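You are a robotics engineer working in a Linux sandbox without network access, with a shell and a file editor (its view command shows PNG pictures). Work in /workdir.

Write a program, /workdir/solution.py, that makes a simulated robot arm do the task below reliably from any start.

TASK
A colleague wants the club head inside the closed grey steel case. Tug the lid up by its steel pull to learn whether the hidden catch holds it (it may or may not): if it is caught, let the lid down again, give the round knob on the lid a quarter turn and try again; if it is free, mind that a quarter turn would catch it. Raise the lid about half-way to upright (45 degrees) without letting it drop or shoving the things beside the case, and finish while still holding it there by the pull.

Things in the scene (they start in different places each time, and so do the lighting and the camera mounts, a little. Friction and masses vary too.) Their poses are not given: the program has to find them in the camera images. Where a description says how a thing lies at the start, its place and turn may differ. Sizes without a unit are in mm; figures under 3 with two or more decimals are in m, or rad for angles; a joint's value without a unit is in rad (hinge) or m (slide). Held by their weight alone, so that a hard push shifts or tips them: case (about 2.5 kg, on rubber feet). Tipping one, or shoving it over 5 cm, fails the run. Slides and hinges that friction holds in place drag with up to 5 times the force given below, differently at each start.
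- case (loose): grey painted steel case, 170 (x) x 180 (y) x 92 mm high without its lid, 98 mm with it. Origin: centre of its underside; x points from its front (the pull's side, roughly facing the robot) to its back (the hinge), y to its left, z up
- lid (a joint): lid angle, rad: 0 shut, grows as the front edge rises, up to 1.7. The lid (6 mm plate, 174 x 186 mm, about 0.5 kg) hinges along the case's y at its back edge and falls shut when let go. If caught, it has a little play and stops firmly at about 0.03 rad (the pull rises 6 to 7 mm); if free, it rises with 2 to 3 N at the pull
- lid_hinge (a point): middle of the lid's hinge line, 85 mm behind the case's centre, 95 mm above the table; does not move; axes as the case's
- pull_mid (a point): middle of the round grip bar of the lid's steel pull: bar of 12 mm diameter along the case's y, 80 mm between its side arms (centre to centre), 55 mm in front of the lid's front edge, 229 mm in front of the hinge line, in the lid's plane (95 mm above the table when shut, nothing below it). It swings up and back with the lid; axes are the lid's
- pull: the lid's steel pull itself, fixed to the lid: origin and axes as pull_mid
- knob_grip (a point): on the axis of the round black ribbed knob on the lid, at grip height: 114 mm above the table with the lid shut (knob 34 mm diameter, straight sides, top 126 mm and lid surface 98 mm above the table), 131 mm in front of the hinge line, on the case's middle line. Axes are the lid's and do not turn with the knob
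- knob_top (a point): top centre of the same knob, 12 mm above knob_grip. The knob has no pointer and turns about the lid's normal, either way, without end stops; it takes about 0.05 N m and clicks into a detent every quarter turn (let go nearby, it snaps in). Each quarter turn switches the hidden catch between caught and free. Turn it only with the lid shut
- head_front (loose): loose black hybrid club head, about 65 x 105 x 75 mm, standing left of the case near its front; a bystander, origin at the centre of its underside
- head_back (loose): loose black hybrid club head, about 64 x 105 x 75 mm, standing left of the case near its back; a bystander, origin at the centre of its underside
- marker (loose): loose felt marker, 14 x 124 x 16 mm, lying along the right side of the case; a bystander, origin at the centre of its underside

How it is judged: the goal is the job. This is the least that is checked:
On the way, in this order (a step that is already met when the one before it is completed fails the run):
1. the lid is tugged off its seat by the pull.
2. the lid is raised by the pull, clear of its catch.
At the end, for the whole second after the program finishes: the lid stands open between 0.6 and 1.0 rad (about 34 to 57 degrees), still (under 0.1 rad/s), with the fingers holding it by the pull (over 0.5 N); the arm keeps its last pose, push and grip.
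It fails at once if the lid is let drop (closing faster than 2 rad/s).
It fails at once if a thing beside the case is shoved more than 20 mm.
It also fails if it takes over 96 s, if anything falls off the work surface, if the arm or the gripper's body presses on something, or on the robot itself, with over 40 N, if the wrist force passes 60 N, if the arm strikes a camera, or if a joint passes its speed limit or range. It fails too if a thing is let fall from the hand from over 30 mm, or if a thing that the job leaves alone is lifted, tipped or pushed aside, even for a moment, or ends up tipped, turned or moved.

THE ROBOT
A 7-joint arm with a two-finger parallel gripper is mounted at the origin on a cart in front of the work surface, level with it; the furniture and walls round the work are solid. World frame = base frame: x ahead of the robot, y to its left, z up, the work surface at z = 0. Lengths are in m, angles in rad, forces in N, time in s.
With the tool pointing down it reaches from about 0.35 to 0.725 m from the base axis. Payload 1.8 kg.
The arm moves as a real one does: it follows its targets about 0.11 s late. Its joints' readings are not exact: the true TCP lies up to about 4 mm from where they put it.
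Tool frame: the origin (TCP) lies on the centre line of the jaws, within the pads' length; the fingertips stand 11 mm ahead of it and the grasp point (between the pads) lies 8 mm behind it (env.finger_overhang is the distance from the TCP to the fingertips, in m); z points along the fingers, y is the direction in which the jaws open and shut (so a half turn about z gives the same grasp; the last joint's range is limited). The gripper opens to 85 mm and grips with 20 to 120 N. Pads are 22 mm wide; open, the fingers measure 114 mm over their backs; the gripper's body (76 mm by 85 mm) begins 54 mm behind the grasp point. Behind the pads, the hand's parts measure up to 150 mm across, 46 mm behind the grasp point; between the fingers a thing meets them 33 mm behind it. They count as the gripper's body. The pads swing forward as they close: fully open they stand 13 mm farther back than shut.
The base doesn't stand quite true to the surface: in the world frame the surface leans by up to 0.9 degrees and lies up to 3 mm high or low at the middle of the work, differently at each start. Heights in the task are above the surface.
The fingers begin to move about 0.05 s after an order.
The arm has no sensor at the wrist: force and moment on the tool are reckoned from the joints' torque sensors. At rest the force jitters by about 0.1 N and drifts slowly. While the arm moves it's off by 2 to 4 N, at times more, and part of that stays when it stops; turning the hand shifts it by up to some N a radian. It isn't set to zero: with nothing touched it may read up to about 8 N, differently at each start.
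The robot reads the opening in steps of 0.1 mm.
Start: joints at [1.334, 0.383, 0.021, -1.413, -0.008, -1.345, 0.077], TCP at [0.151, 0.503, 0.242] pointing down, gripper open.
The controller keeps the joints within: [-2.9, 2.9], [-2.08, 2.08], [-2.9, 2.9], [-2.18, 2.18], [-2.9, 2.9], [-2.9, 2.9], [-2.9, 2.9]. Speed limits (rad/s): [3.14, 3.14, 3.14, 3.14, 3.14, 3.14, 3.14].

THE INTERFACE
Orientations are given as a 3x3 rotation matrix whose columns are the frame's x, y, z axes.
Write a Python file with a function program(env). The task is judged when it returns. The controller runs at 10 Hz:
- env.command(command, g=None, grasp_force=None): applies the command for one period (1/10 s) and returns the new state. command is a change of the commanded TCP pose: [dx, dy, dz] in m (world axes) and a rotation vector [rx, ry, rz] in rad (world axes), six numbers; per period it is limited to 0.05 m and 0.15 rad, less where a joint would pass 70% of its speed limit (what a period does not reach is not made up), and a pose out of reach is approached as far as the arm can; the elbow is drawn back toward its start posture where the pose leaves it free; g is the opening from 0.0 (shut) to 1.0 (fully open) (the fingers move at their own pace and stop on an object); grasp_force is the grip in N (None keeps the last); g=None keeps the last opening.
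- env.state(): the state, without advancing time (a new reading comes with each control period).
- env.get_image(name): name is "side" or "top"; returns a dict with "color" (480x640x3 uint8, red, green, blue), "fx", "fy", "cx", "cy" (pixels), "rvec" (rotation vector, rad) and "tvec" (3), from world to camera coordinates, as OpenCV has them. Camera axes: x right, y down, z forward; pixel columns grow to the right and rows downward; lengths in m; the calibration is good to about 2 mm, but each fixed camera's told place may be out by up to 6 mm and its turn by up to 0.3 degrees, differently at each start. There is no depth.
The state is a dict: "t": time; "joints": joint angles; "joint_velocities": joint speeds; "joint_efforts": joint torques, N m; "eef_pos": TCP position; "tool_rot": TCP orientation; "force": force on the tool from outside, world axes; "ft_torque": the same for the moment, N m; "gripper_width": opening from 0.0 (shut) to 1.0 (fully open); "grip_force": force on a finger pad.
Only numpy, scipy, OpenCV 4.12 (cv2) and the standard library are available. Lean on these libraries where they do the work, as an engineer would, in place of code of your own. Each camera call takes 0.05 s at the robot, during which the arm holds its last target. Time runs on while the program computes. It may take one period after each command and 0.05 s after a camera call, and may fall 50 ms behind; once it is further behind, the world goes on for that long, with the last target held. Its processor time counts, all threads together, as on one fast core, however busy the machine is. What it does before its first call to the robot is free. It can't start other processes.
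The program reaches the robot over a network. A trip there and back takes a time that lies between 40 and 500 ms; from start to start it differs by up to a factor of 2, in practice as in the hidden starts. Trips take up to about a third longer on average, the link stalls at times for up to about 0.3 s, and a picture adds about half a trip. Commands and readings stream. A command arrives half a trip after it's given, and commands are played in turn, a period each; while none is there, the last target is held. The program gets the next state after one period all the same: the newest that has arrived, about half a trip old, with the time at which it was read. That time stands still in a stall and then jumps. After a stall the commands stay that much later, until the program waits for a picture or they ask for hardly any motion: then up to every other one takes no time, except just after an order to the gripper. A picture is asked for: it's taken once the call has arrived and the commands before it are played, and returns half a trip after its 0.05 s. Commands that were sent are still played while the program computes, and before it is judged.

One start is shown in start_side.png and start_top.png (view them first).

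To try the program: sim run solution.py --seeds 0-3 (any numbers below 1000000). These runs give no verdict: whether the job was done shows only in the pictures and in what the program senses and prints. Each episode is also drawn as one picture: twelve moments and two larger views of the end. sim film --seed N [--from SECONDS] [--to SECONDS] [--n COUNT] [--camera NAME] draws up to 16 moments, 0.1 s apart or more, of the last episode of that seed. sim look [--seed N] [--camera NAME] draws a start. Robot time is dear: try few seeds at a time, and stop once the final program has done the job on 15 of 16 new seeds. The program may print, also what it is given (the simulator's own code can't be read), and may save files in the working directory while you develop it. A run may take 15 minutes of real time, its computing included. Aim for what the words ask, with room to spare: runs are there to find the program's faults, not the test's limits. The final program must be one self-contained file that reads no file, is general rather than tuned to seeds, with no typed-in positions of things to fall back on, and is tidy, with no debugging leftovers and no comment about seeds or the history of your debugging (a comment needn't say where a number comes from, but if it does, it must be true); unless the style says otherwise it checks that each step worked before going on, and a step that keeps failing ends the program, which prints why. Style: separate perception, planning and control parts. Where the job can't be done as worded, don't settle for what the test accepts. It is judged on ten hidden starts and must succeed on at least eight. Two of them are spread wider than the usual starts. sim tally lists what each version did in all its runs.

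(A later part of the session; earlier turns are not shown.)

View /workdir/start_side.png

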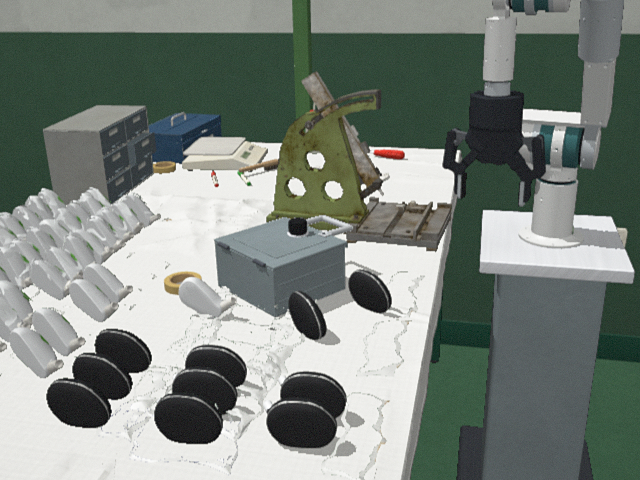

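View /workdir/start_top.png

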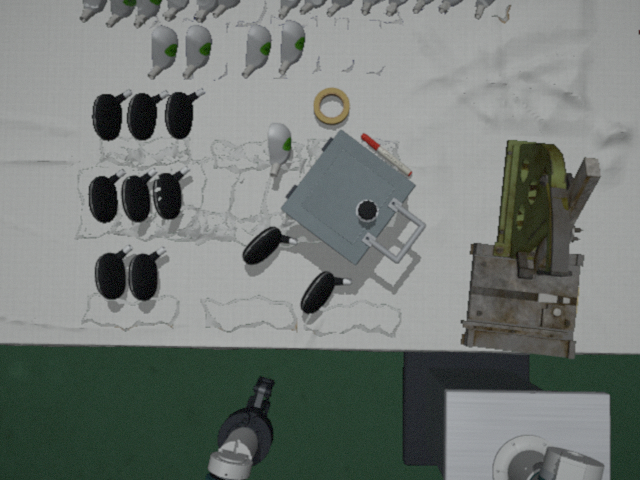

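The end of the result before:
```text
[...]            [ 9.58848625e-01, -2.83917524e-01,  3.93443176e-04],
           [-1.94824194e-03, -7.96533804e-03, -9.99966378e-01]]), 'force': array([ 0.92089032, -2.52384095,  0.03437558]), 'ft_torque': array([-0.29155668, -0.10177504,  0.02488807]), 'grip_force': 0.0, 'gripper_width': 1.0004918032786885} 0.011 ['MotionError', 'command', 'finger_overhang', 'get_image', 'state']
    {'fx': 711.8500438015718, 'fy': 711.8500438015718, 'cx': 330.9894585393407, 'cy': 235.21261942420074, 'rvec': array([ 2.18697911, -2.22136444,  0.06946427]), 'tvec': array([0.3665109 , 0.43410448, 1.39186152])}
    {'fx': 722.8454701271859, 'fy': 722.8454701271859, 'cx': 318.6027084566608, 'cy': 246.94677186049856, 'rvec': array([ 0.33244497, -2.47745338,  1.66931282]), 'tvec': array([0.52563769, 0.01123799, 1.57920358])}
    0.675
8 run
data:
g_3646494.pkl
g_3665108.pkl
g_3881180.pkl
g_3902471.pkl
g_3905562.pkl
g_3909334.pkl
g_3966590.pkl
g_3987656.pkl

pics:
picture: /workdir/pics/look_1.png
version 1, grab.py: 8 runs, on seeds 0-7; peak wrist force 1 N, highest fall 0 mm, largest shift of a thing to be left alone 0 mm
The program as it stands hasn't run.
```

```bash
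cd /workdir; cat > mont.py <<'E'
import pickle,glob,cv2,numpy as np
T=[];S=[]
for f in sorted(glob.glob('data/g_*.pkl')):
    d=pickle.load(open(f,'rb'))
    T.append(cv2.resize(d['top']['color'][80:350,220:490,::-1],None,fx=1.8,fy=1.8,interpolation=cv2.INTER_CUBIC))
    S.append(cv2.resize(d['side']['color'][150:370,160:430,::-1],None,fx=1.8,fy=1.8,interpolation=cv2.INTER_CUBIC))
    for n in('top','side'):
        R=cv2.Rodrigues(d[n]['rvec'])[0];print(n,-R.T@d[n]['tvec'])
for n,L in(('t',T),('s',S)): cv2.imwrite(f'm_{n}.png',np.vstack([np.hstack(L[:4]),np.hstack(L[4:8])]))
E
python3 mont.py
```

View /workdir/m_t.png

View /workdir/m_s.png

View /workdir/pics/look_1.png

```text
top [0.38086048 0.36510684 1.43871678]
side [0.1517612  1.56584428 0.62499652]
top [0.37254679 0.38099685 1.40574027]
side [0.13989375 1.54628049 0.59979296]
top [0.39859633 0.39034555 1.40862436]
side [0.16751079 1.57802411 0.61769711]
top [0.36133167 0.37506202 1.4282842 ]
side [0.13286453 1.56739279 0.60517659]
top [0.39568311 0.39111613 1.40811328]
side [0.15431514 1.58042291 0.61826854]
top [0.35811517 0.36909388 1.43374986]
side [0.17097458 1.55948474 0.6155854 ]
top [0.38169595 0.38806333 1.41530354]
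side [0.14242192 1.56751808 0.60474401]
top [0.36358516 0.36671424 1.43600125]
side [0.16330466 1.56605688 0.62136157]
```

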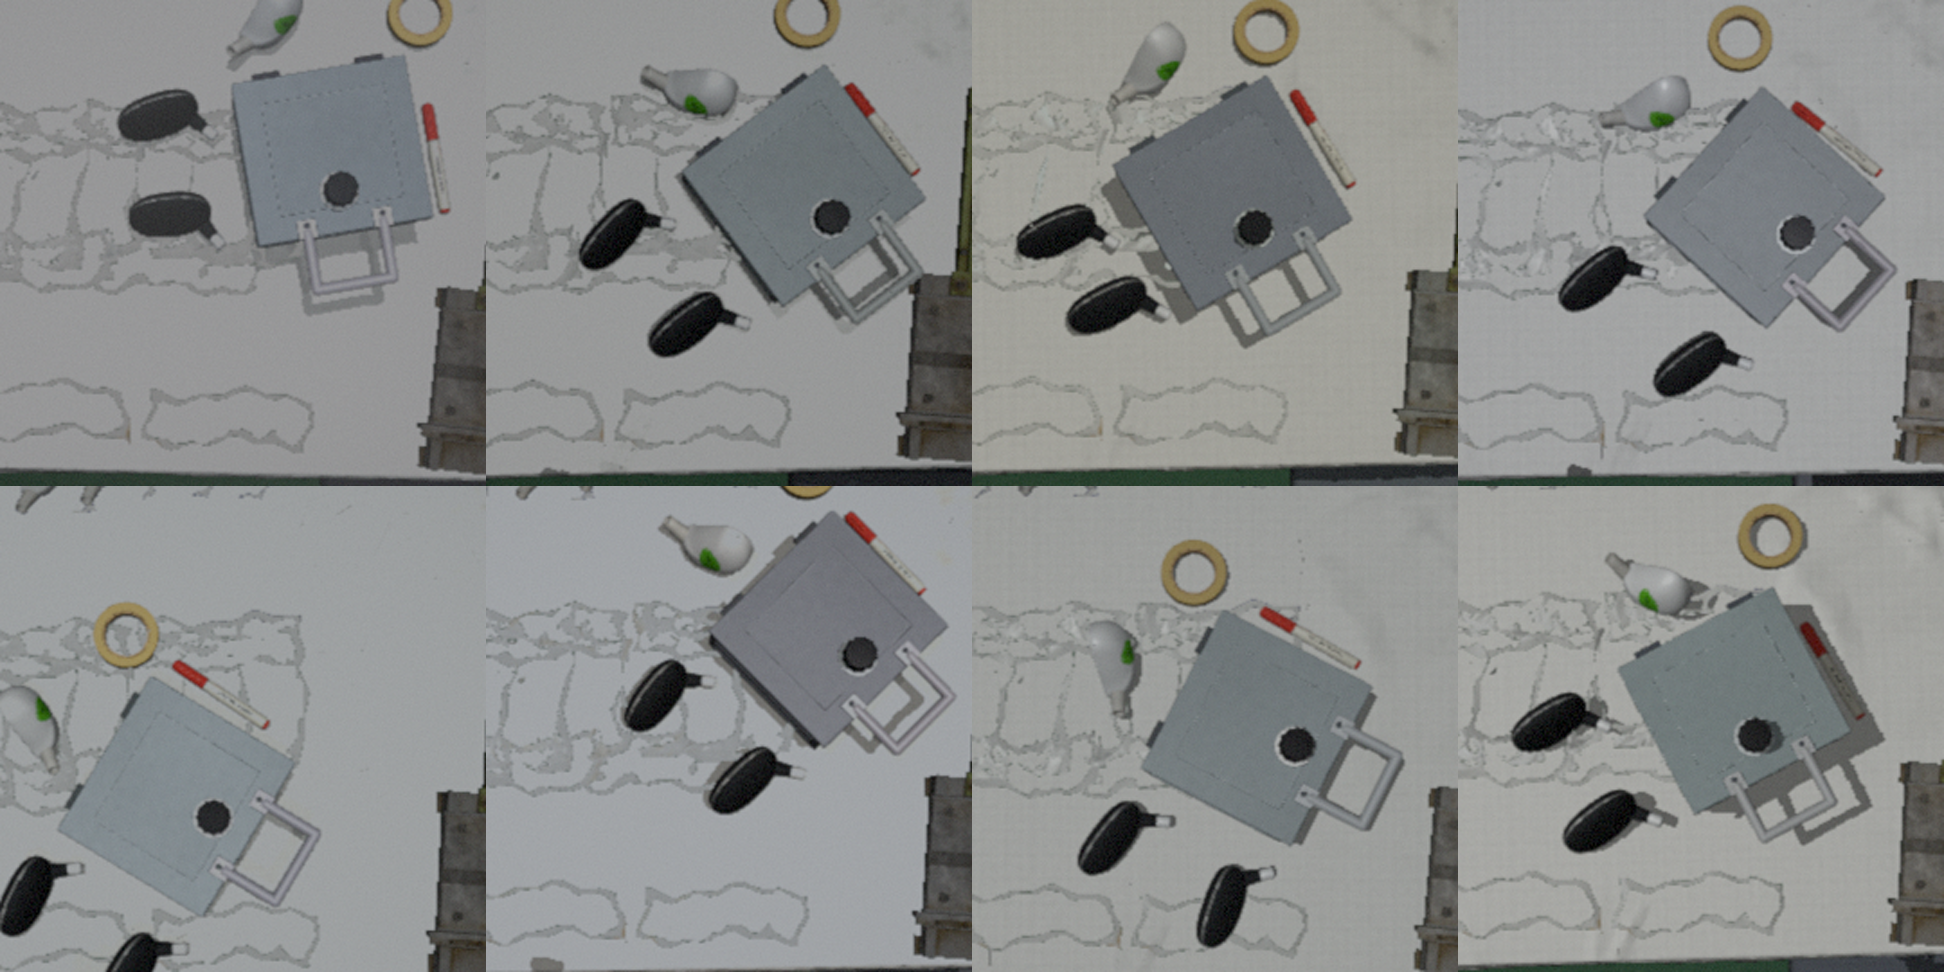

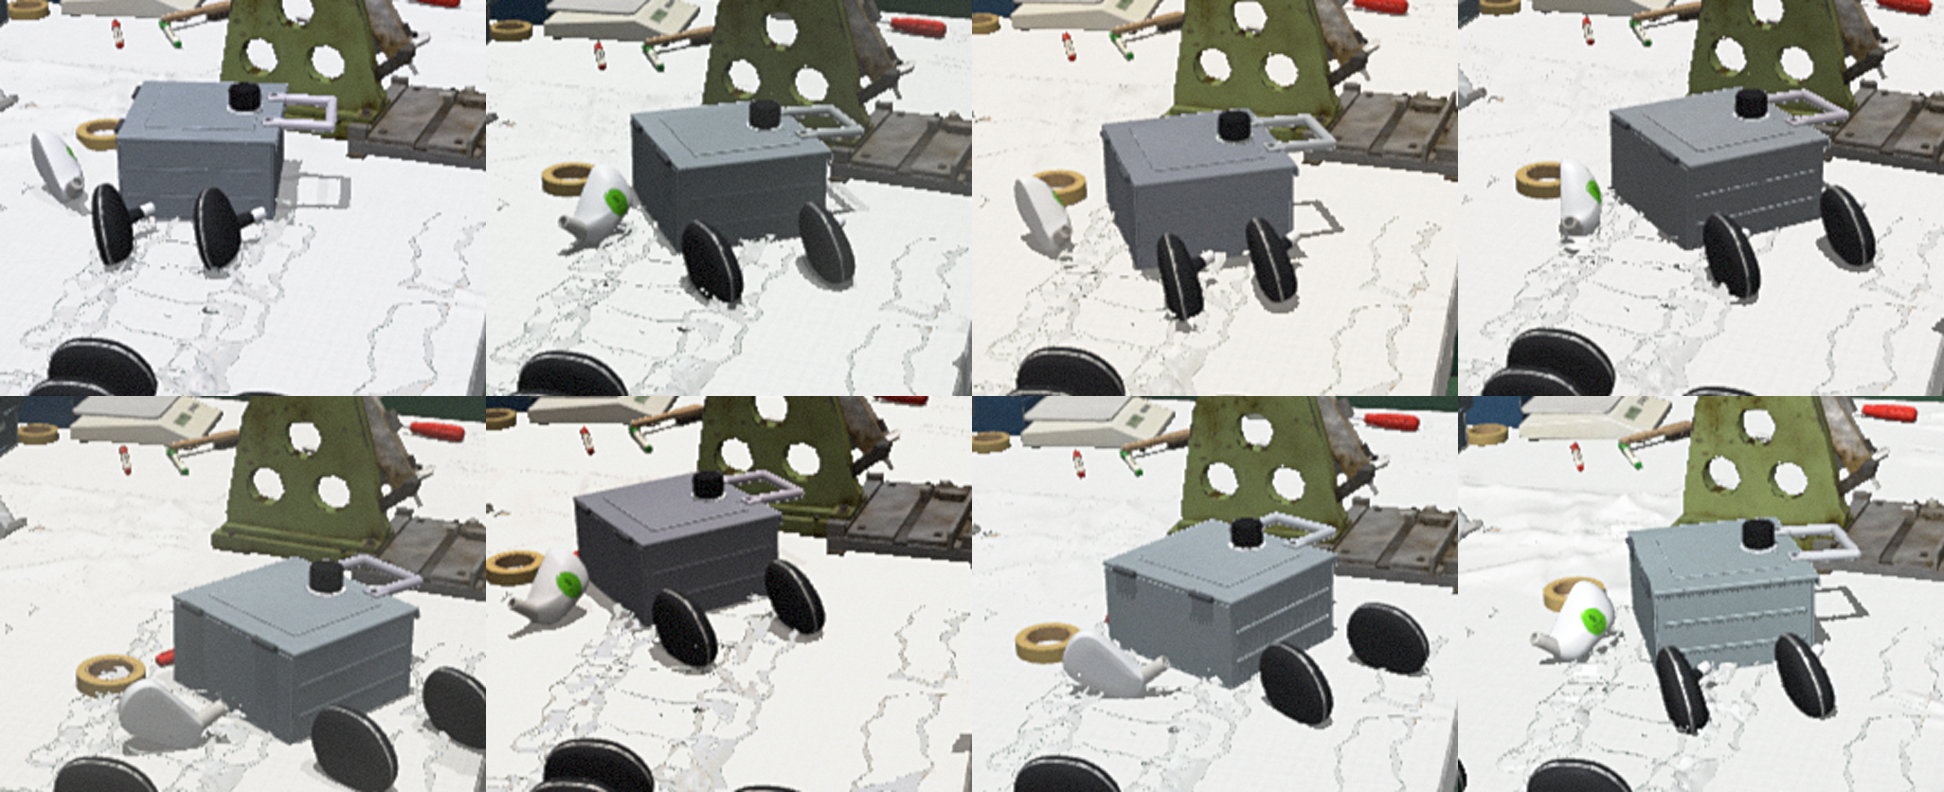

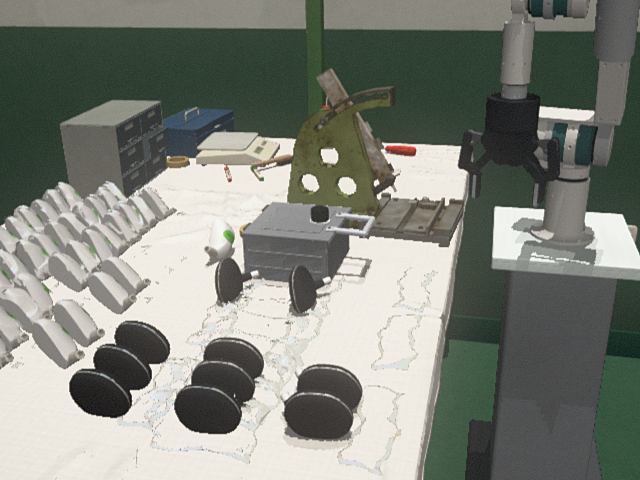

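```bash
cd /workdir; cat > perc.py <<'E'
from dataclasses import dataclass

import cv2
import numpy as np
from scipy import ndimage
from scipy.spatial.transform import Rotation

UP = np.array([0.0, 0.0, 1.0])
LID_TOP = 0.098
LID_LENGTH = 0.174
LID_WIDTH = 0.186
PULL_RADIUS = 0.229
PULL_HEIGHT = 0.095
BAR_DIAMETER = 0.012
KNOB_TO_HINGE = 0.131
KNOB_HEIGHT = 0.114
KNOB_DIAMETER = 0.034


class StepFailed(Exception):
    """A step of the job did not work; the message says why."""


@dataclass
class Case:
    """The shut case: where its knob is, and the heading of its x axis (front to hinge)."""
    knob: np.ndarray
    yaw: float

    @property
    def back(self):
        return np.array([np.cos(self.yaw), np.sin(self.yaw), 0.0])

    @property
    def left(self):
        return np.cross(UP, self.back)

    @property
    def pull(self):
        return (self.knob - (PULL_RADIUS - KNOB_TO_HINGE) * self.back
                + (PULL_HEIGHT - KNOB_HEIGHT) * UP)


MAP_STEP = 0.001
MAP_X = np.arange(0.20, 0.95, MAP_STEP)
MAP_Y = np.arange(-0.25, 0.85, MAP_STEP)


def project(view, points):
    """Pixel coordinates (..., 2) of world points (..., 3)."""
    cam = points @ Rotation.from_rotvec(np.ravel(view["rvec"])).as_matrix().T + np.ravel(view["tvec"])
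    return cam[..., :2] / cam[..., 2:] * [view["fx"], view["fy"]] + [view["cx"], view["cy"]]


def plan_view(view, height):
    """The picture resampled onto the level plane at this height: rows are MAP_X, columns MAP_Y."""
    cells = np.float32([[0, 0], [500, 0], [500, 500], [0, 500]])
    world = np.c_[MAP_X[0] + cells[:, 1] * MAP_STEP, MAP_Y[0] + cells[:, 0] * MAP_STEP, np.full(4, height)]
    warp = cv2.getPerspectiveTransform(cells, np.float32(project(view, world)))
    return cv2.warpPerspective(np.float32(view["color"]), warp, (len(MAP_Y), len(MAP_X)),
                               flags=cv2.INTER_LINEAR | cv2.WARP_INVERSE_MAP, borderMode=cv2.BORDER_REPLICATE)


def knob_candidates(view, count=6):
    """Centres (x, y) of the spots that look most like a dark disc of the knob's size."""
    grey = plan_view(view, KNOB_HEIGHT).mean(axis=2)
    radius = KNOB_DIAMETER / 2 / MAP_STEP
    half = int(radius * 1.6)
    distance = np.hypot(*np.mgrid[-half:half + 1, -half:half + 1])
    disc = np.float32(np.clip((distance - radius) / 3 + 0.5, 0, 1))
    match = cv2.matchTemplate(grey, disc, cv2.TM_CCOEFF_NORMED)
    peaks = np.argwhere((match == cv2.dilate(match, np.ones((half, half)))) & (match > 0.5))
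    peaks = peaks[np.argsort(-match[tuple(peaks.T)])[:count]]
    return [(np.array([MAP_X[r + half], MAP_Y[c + half]]), match[r, c]) for r, c in peaks]


def outline_scores(lid_map, knob_xy, yaws):
    """For each heading, how sharp a straight edge is seen at each of the lid's four sides."""
    along = np.linspace(-0.07, 0.07, 36)[:, None]
    across = np.arange(-0.007, 0.0071, MAP_STEP)[None, :]
    along, across = np.broadcast_arrays(along, across)
    middle = KNOB_TO_HINGE - LID_LENGTH / 2
    x = np.array([middle + LID_LENGTH / 2 + across, middle - LID_LENGTH / 2 + across, middle + along, middle + along])
    y = np.array([along, along, LID_WIDTH / 2 + across, -LID_WIDTH / 2 + across])
    cos, sin = np.cos(yaws)[:, None, None, None], np.sin(yaws)[:, None, None, None]
    rows = (knob_xy[0] + cos * x - sin * y - MAP_X[0]) / MAP_STEP
    cols = (knob_xy[1] + sin * x + cos * y - MAP_Y[0]) / MAP_STEP
    strips = cv2.remap(lid_map, np.float32(cols).reshape(len(yaws), -1), np.float32(rows).reshape(len(yaws), -1),
                       cv2.INTER_LINEAR, borderMode=cv2.BORDER_REPLICATE).reshape(*rows.shape, 3)
    steps = (strips[:, :, :, 2:] - strips[:, :, :, :-2]).mean(axis=2)
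    return np.linalg.norm(steps, axis=-1).max(axis=-1)


def find_case(view):
    lid_map = np.log(plan_view(view, LID_TOP) + 10)
    coarse = np.radians(np.arange(-180, 180, 2.0))
    out=[]
    for xy, likeness in knob_candidates(view):
        sc = np.sqrt(outline_scores(lid_map, xy, coarse)).prod(axis=1)**.5
        yaw = coarse[sc.argmax()]
        second = sc[np.abs(np.angle(np.exp(1j*(coarse-yaw))))>0.3].max()
        fine = yaw + np.radians(np.arange(-3, 3.01, 0.1))
        s = outline_scores(lid_map, xy, fine)
        i = ndimage.gaussian_filter1d((s**2).sum(axis=1),4).argmax()
        out.append((xy,likeness,fine[i],sc.max(),second,s[i]))
    return out
E
cat > tp.py <<'E'
import pickle,glob,time
from perc import *
np.set_printoptions(precision=3,suppress=True)
T=[];S=[]
for f in sorted(glob.glob('data/g_*.pkl')):
    d=pickle.load(open(f,'rb'));t=time.process_time();o=find_case(d['top']);print(f,time.process_time()-t)
    for c in o[:3]: print('  ',c[0],'%.2f %.1f %.3f %.3f'%(c[1],np.degrees(c[2]),c[3],c[4]),c[5])
    c=Case(np.r_[o[0][0],KNOB_HEIGHT],o[0][2])
    for n,L in(('top',T),('side',S)):
        v=d[n];k=project(v,c.knob).astype(int)
        im=cv2.resize(v['color'][k[1]-85:k[1]+85,k[0]-85:k[0]+85,::-1],None,fx=3,fy=3,interpolation=cv2.INTER_CUBIC)
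        P=lambda p:np.int32((project(v,np.array(p))-(k-85)+.5)*3)
        cv2.polylines(im,[P([c.knob+a*c.back+b*c.left-.016*UP for a,b in((.131,.093),(.131,-.093),(-.043,-.093),(-.043,.093))])],True,(0,0,255))
        cv2.polylines(im,[P([c.pull+.04*c.left,c.pull-.04*c.left])],True,(0,0,255))
        cv2.circle(im,tuple(P(c.knob)),2,(0,255,0));L.append(im)
for n,L in(('t',T),('s',S)): cv2.imwrite(f'm_{n}.png',np.vstack([np.hstack(L[:4]),np.hstack(L[4:8])]))
E
python3 tp.py
```

View /workdir/m_t.png

View /workdir/m_s.png

```text
data/g_3646494.pkl 0.17135734400000013
   [0.537 0.231] 0.95 10.8 0.282 0.061 [0.273 0.348 0.367 0.255]
   [0.787 0.688] 0.66 114.7 0.133 0.083 [0.203 0.054 0.194 0.164]
   [0.883 0.766] 0.66 -88.1 0.054 0.049 [0.05  0.463 0.002 0.064]
data/g_3665108.pkl 0.1495781220000001
   [0.496 0.213] 0.95 35.9 0.322 0.091 [0.392 0.142 0.779 0.254]
   [0.789 0.693] 0.65 115.6 0.160 0.123 [0.302 0.079 0.24  0.127]
   [0.873 0.283] 0.64 175.7 0.034 0.032 [0.086 0.002 0.085 0.107]
data/g_3881180.pkl 0.15321091899999995
   [0.479 0.297] 0.95 29.4 0.276 0.080 [0.274 0.293 0.265 0.345]
   [0.649 0.011] 0.69 -172.3 0.057 0.045 [0.101 0.011 0.063 0.148]
   [0.878 0.772] 0.66 -89.0 0.043 0.034 [0.047 0.282 0.001 0.068]
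data/g_3902471.pkl 0.14713859400000007
   [0.484 0.24 ] 0.93 47.1 0.265 0.086 [0.294 0.202 0.474 0.248]
   [0.88  0.762] 0.67 -87.0 0.067 0.060 [0.054 0.444 0.003 0.075]
   [0.786 0.686] 0.66 114.9 0.164 0.116 [0.257 0.069 0.254 0.162]
data/g_3905562.pkl 0.15331631700000004
   [0.412 0.365] 0.99 56.9 0.197 0.076 [0.279 0.219 0.205 0.185]
   [0.874 0.764] 0.71 -125.3 0.075 0.051 [0.233 0.106 0.066 0.025]
   [0.89  0.817] 0.68 -130.3 0.027 0.022 [0.115 0.002 0.073 0.026]
data/g_3909334.pkl 0.15315862000000013
   [0.56 0.2 ] 0.93 43.3 0.297 0.085 [0.419 0.175 0.735 0.196]
   [0.879 0.762] 0.72 -125.3 0.069 0.057 [0.192 0.104 0.052 0.027]
   [0.894 0.818] 0.68 -65.0 0.026 0.026 [0.085 0.012 0.002 0.069]
data/g_3966590.pkl 0.14329155599999988
   [0.481 0.27 ] 0.96 62.7 0.265 0.057 [0.279 0.251 0.359 0.267]
   [0.886 0.768] 0.72 -77.0 0.066 0.065 [0.147 0.14  0.006 0.091]
   [0.793 0.691] 0.68 115.0 0.156 0.127 [0.263 0.068 0.196 0.176]
data/g_3987656.pkl 0.1486937789999998
   [0.471 0.282] 0.89 26.2 0.264 0.062 [0.257 0.274 0.269 0.258]
   [ 0.588 -0.132] 0.74 109.0 0.040 0.024 [0.08  0.014 0.075 0.006]
   [0.887 0.771] 0.71 -77.0 0.071 0.069 [0.205 0.197 0.006 0.083]
```

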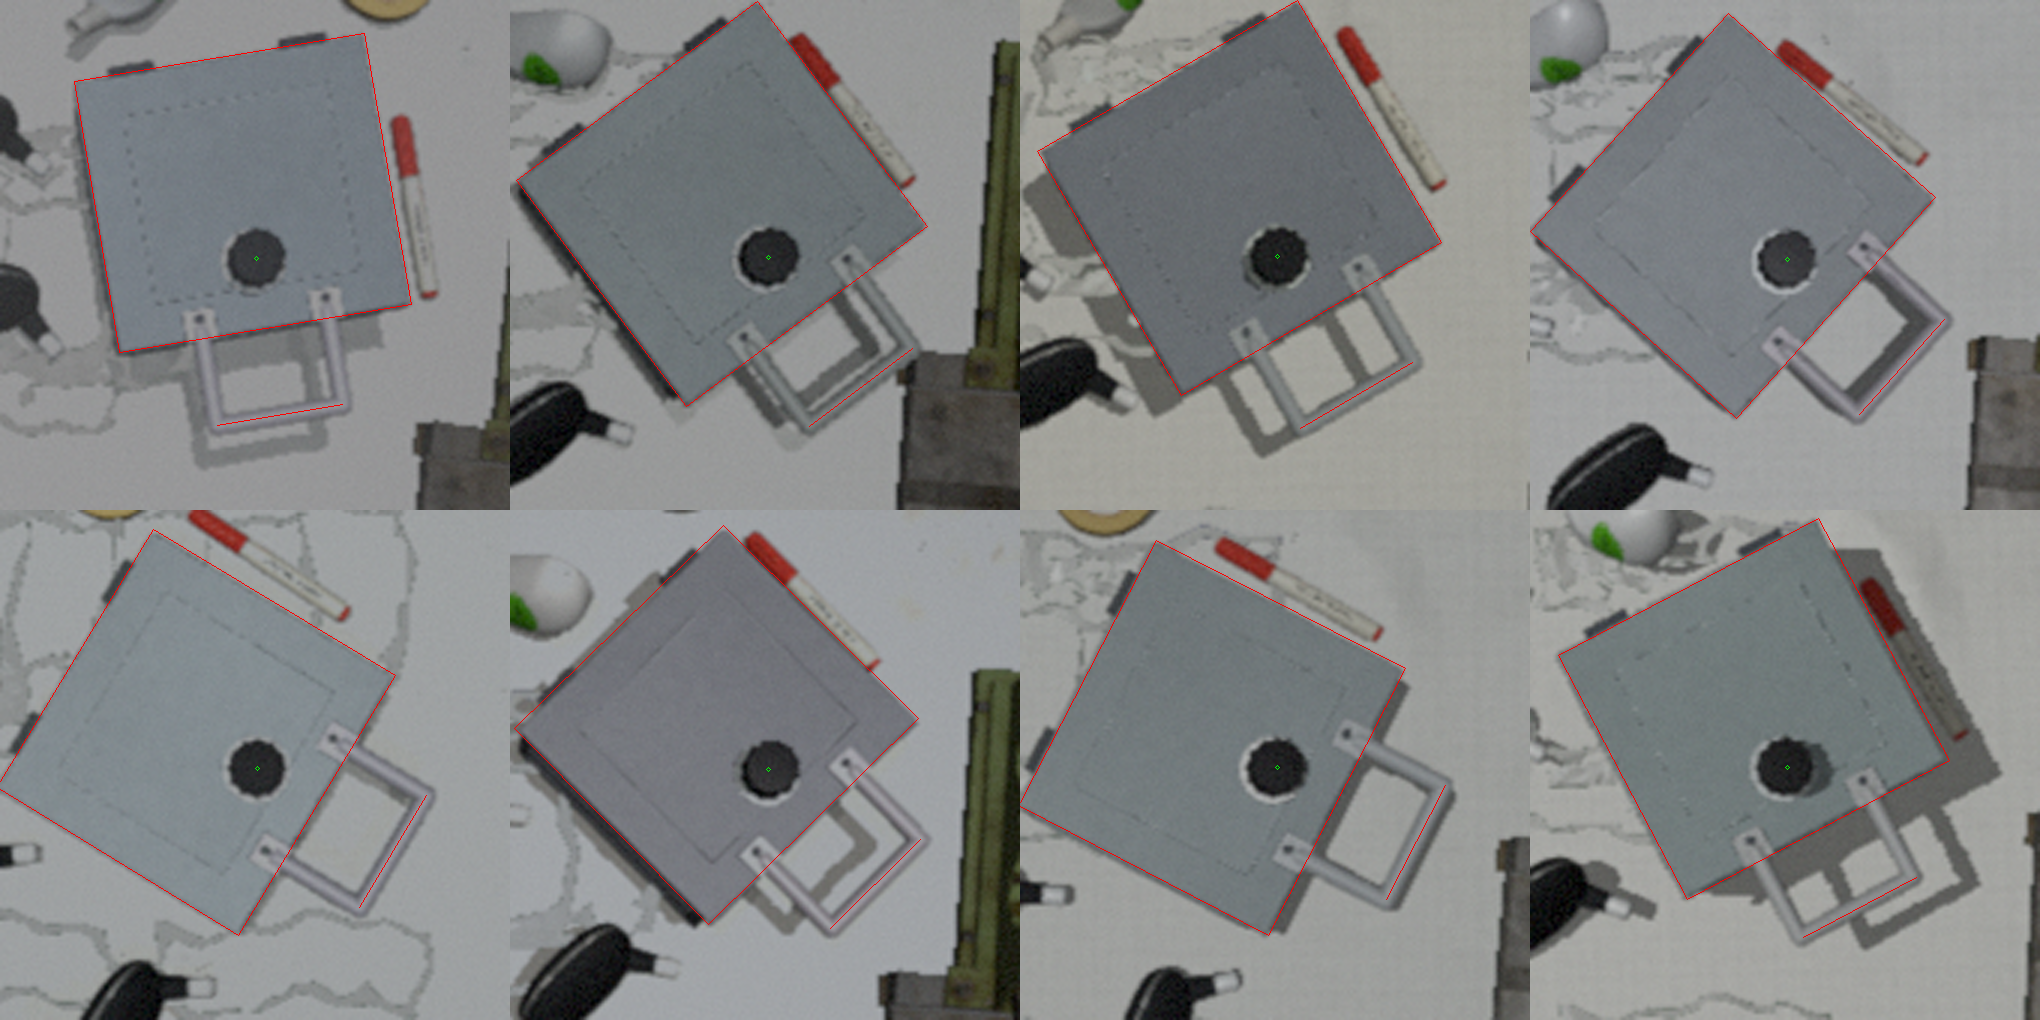

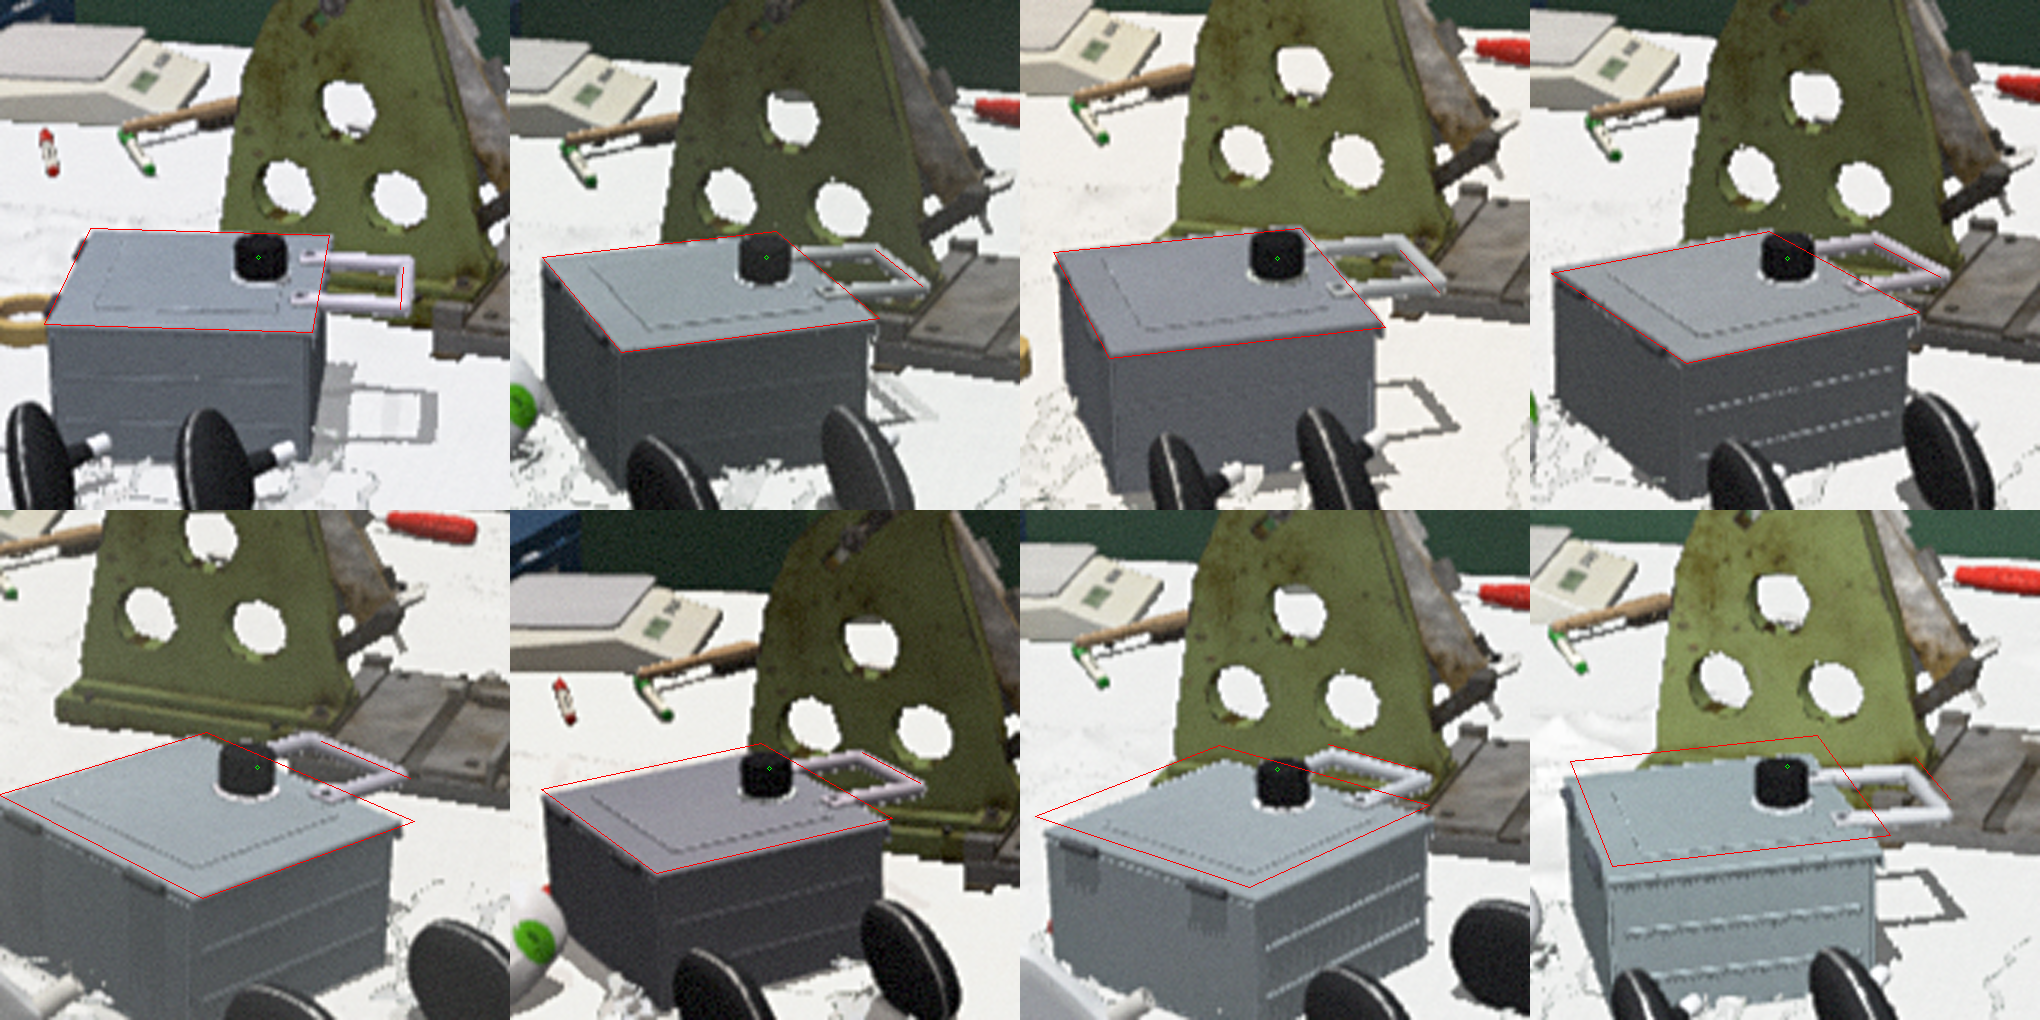

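```bash
cd /workdir; cat > exp_tail.py <<'E'

import pickle
def program(env):
    log=[]
    v=env.get_image('top'); o=find_case(v)[0]; c=Case(np.r_[o[0],KNOB_HEIGHT],o[2])
    s=env.state(); P=s['eef_pos'].copy(); R=Rotation.from_matrix(s['tool_rot']); G=[1.0]
    def step(p=None,r=None,w=None,tag=''):
        nonlocal P,R,s
        p=P if p is None else p; r=R if r is None else r
        if w is not None: G[0]=w/.085
        s=env.command(np.r_[p-P,(r*R.inv()).as_rotvec()],g=None if w is None else G[0],grasp_force=20); P=p.copy();R=r
        log.append(dict(s,cmd=P.copy(),g=G[0],tag=tag))
    def move(p,r,n,tag):
        p0,r0=P.copy(),R; rv=(r*r0.inv()).as_rotvec()
        for i in range(1,n+1):
            u=i/n;u=u*u*(3-2*u); step(p0+u*(p-p0),Rotation.from_rotvec(u*rv)*r0,tag=tag)
    def wait(n,tag):
        for _ in range(n): step(tag=tag)
    y=-c.back; r=Rotation.from_matrix(np.c_[np.cross(y,-UP),y,-UP])
    y2=c.back; r2=Rotation.from_matrix(np.c_[np.cross(y2,-UP),y2,-UP])
    r=r2
    step(w=.045)
    move(c.pull+.06*UP,r,35,'go');wait(10,'hover')
    move(c.pull-.007*UP,r,20,'down');wait(10,'rest')
    f0=s['force'].copy(); w=.045
    while w>.008:
        w-=.001; step(w=w,tag='close')
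        if abs((s['force']-f0)@c.back)>2.5: break
    wait(8,'touch')
    off=-np.sign((s['force']-f0)@c.back)*(s['gripper_width']*.085-.012)/2
    print('off',off)
    move(P-off*c.back,R,8,'centre');wait(6,'centred')
    step(w=0,tag='grip');wait(12,'grip')
    f0=s['force'].copy();p0=P.copy()
    for i in range(40):
        step(P+.0005*UP,tag='tug')
        if (s['force']-f0)[2]<-8:break
    wait(10,'top');move(p0,R,15,'lower');wait(8,'low')
    step(w=.04,tag='open');wait(10,'open')
    for i in range(30):
        step(P+.0005*UP,tag='air')
    wait(8,'air')
    pickle.dump(dict(log=log,back=c.back,pull=c.pull),open('/workdir/data/e_%d.pkl'%(int(abs(v['tvec'][0])*1e7)),'wb'))
E
cat perc.py exp_tail.py > exp.py; sim run exp.py --seeds 0-2
cat > pl.py <<'E'
import pickle,sys,numpy as np,matplotlib; matplotlib.use('Agg'); import matplotlib.pyplot as plt
fs=sys.argv[1:]
fig,A=plt.subplots(4,len(fs),figsize=(7*len(fs),12),squeeze=False)
for k,f in enumerate(fs):
    d=pickle.load(open(f,'rb'));L=d['log'];b=d['back'];B=np.array([b,np.cross([0,0,1],b),[0,0,1]])
    g=lambda n:np.array([l[n] for l in L]);t=np.arange(len(L))*.1
    A[0,k].plot(t,g('force')@B.T);A[0,k].set_title(f)
    A[1,k].plot(t,(g('eef_pos')-d['pull'])@B.T*1e3);A[1,k].set_prop_cycle(None);A[1,k].plot(t,(g('cmd')-d['pull'])@B.T*1e3,'--');A[1,k].set_ylim(-15,20)
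    A[2,k].plot(t,g('gripper_width')*85,t,g('g')*85,t,g('grip_force'))
    A[3,k].plot(t,g('joints'))
    for a in A[:,k]:a.grid()
plt.tight_layout();plt.savefig('pl.png',dpi=90)
E
python3 pl.py data/e_*.pkl
```

```text
seed 0: ran (26.49 s, 0.07 s of it while the program computed)
  peaks (forces smoothed over 0.04 s; joint_speed as a share of its limit): {'wrist_N': 8.9, 'joint_speed': 0.32}
  printed:
    off -0.0003739754098360656
seed 1: ran (25.54 s)
  peaks (forces smoothed over 0.04 s; joint_speed as a share of its limit): {'wrist_N': 10.83, 'joint_speed': 0.22}
  printed:
    off 4.057377049180352e-05
seed 2: ran (28.06 s, 0.07 s of it while the program computed)
  peaks (forces smoothed over 0.04 s; joint_speed as a share of its limit): {'wrist_N': 9.2, 'joint_speed': 0.21}
  printed:
    off 0.0025278688524590174
seed 0 drawn, picture: /workdir/pics/film_11_0.png
seed 1 drawn, picture: /workdir/pics/film_11_1.png
seed 2 drawn, picture: /workdir/pics/film_11_2.png
3 run
Traceback (most recent call last):
  File "/workdir/pl.py", line 1, in <module>
    import pickle,sys,numpy as np,matplotlib; matplotlib.use('Agg'); import matplotlib.pyplot as plt
    ^^^^^^^^^^^^^^^^^^^^^^^^^^^^^^^^^^^^^^^^
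ModuleNotFoundError: No module named 'matplotlib'
```

```bash
cd /workdir; cat > pl.py <<'E'
import pickle,sys,numpy as np,cv2
C=[(0,0,220),(0,150,0),(220,0,0),(0,150,200),(200,0,200),(150,150,0),(0,0,0)]
def plot(t,Ys,lim,title,W=1900,H=300,step=5):
    im=np.full((H,W,3),255,np.uint8);lo,hi=lim
    X=lambda t_:40+(t_-t[0])/(t[-1]-t[0])*(W-50);Y=lambda y:np.clip(H-(y-lo)/(hi-lo)*H,-5,H+5)
    for y in np.arange(np.ceil(lo/step)*step,hi,step):
        cv2.line(im,(0,int(Y(y))),(W,int(Y(y))),(215,)*3);cv2.putText(im,'%g'%y,(2,int(Y(y))),0,.4,(0,0,0))
    for x in np.arange(np.ceil(t[0]),t[-1],1):
        cv2.line(im,(int(X(x)),0),(int(X(x)),H),(230,)*3);cv2.putText(im,'%g'%x,(int(X(x)),H-3),0,.35,(0,0,0))
    for j,Z in enumerate(Ys):
        for i,y in enumerate(Z.T): cv2.polylines(im,[np.int32(np.c_[X(t),Y(y)])],False,C[i] if j==0 else tuple(int(128+c/2) for c in C[i]),2 if j==0 else 1,cv2.LINE_AA)
    cv2.putText(im,title,(50,15),0,.5,(0,0,0));im[-1]=0;return im
ims=[]
for f in sys.argv[1:]:
    d=pickle.load(open(f,'rb'));L=d['log'];b=d['back'];B=np.array([b,np.cross([0,0,1],b),[0,0,1]])
    g=lambda n:np.array([l[n] for l in L]);t=np.arange(len(L))*.1
    F=g('force')@B.T;F-=F[60]
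    ims+=[plot(t,[F],(-14,14),f+' force back(r) left(g) up(b)',step=2,H=250),plot(t,[(g('eef_pos')-d['pull'])@B.T*1e3,(g('cmd')-d['pull'])@B.T*1e3],(-12,16),'pos',H=220),
      plot(t,[np.c_[g('gripper_width')*85,g('g')*85,g('grip_force')]],(0,60),'width cmd grip',H=130,step=10)]
    print(f,g('joints')[70].round(2))
cv2.imwrite('pl.png',np.vstack(ims))
E
python3 pl.py data/e_*.pkl
```

View /workdir/pl.png

View /workdir/pics/film_11_0.png

```text
data/e_3881180.pkl [ 0.66  0.42 -0.04 -1.81  0.03 -0.9  -1.48]
data/e_3966590.pkl [ 0.49  0.44 -0.03 -1.8   0.03 -0.89 -2.22]
data/e_3987656.pkl [ 0.68  0.4  -0.06 -1.86  0.03 -0.87 -1.41]
```

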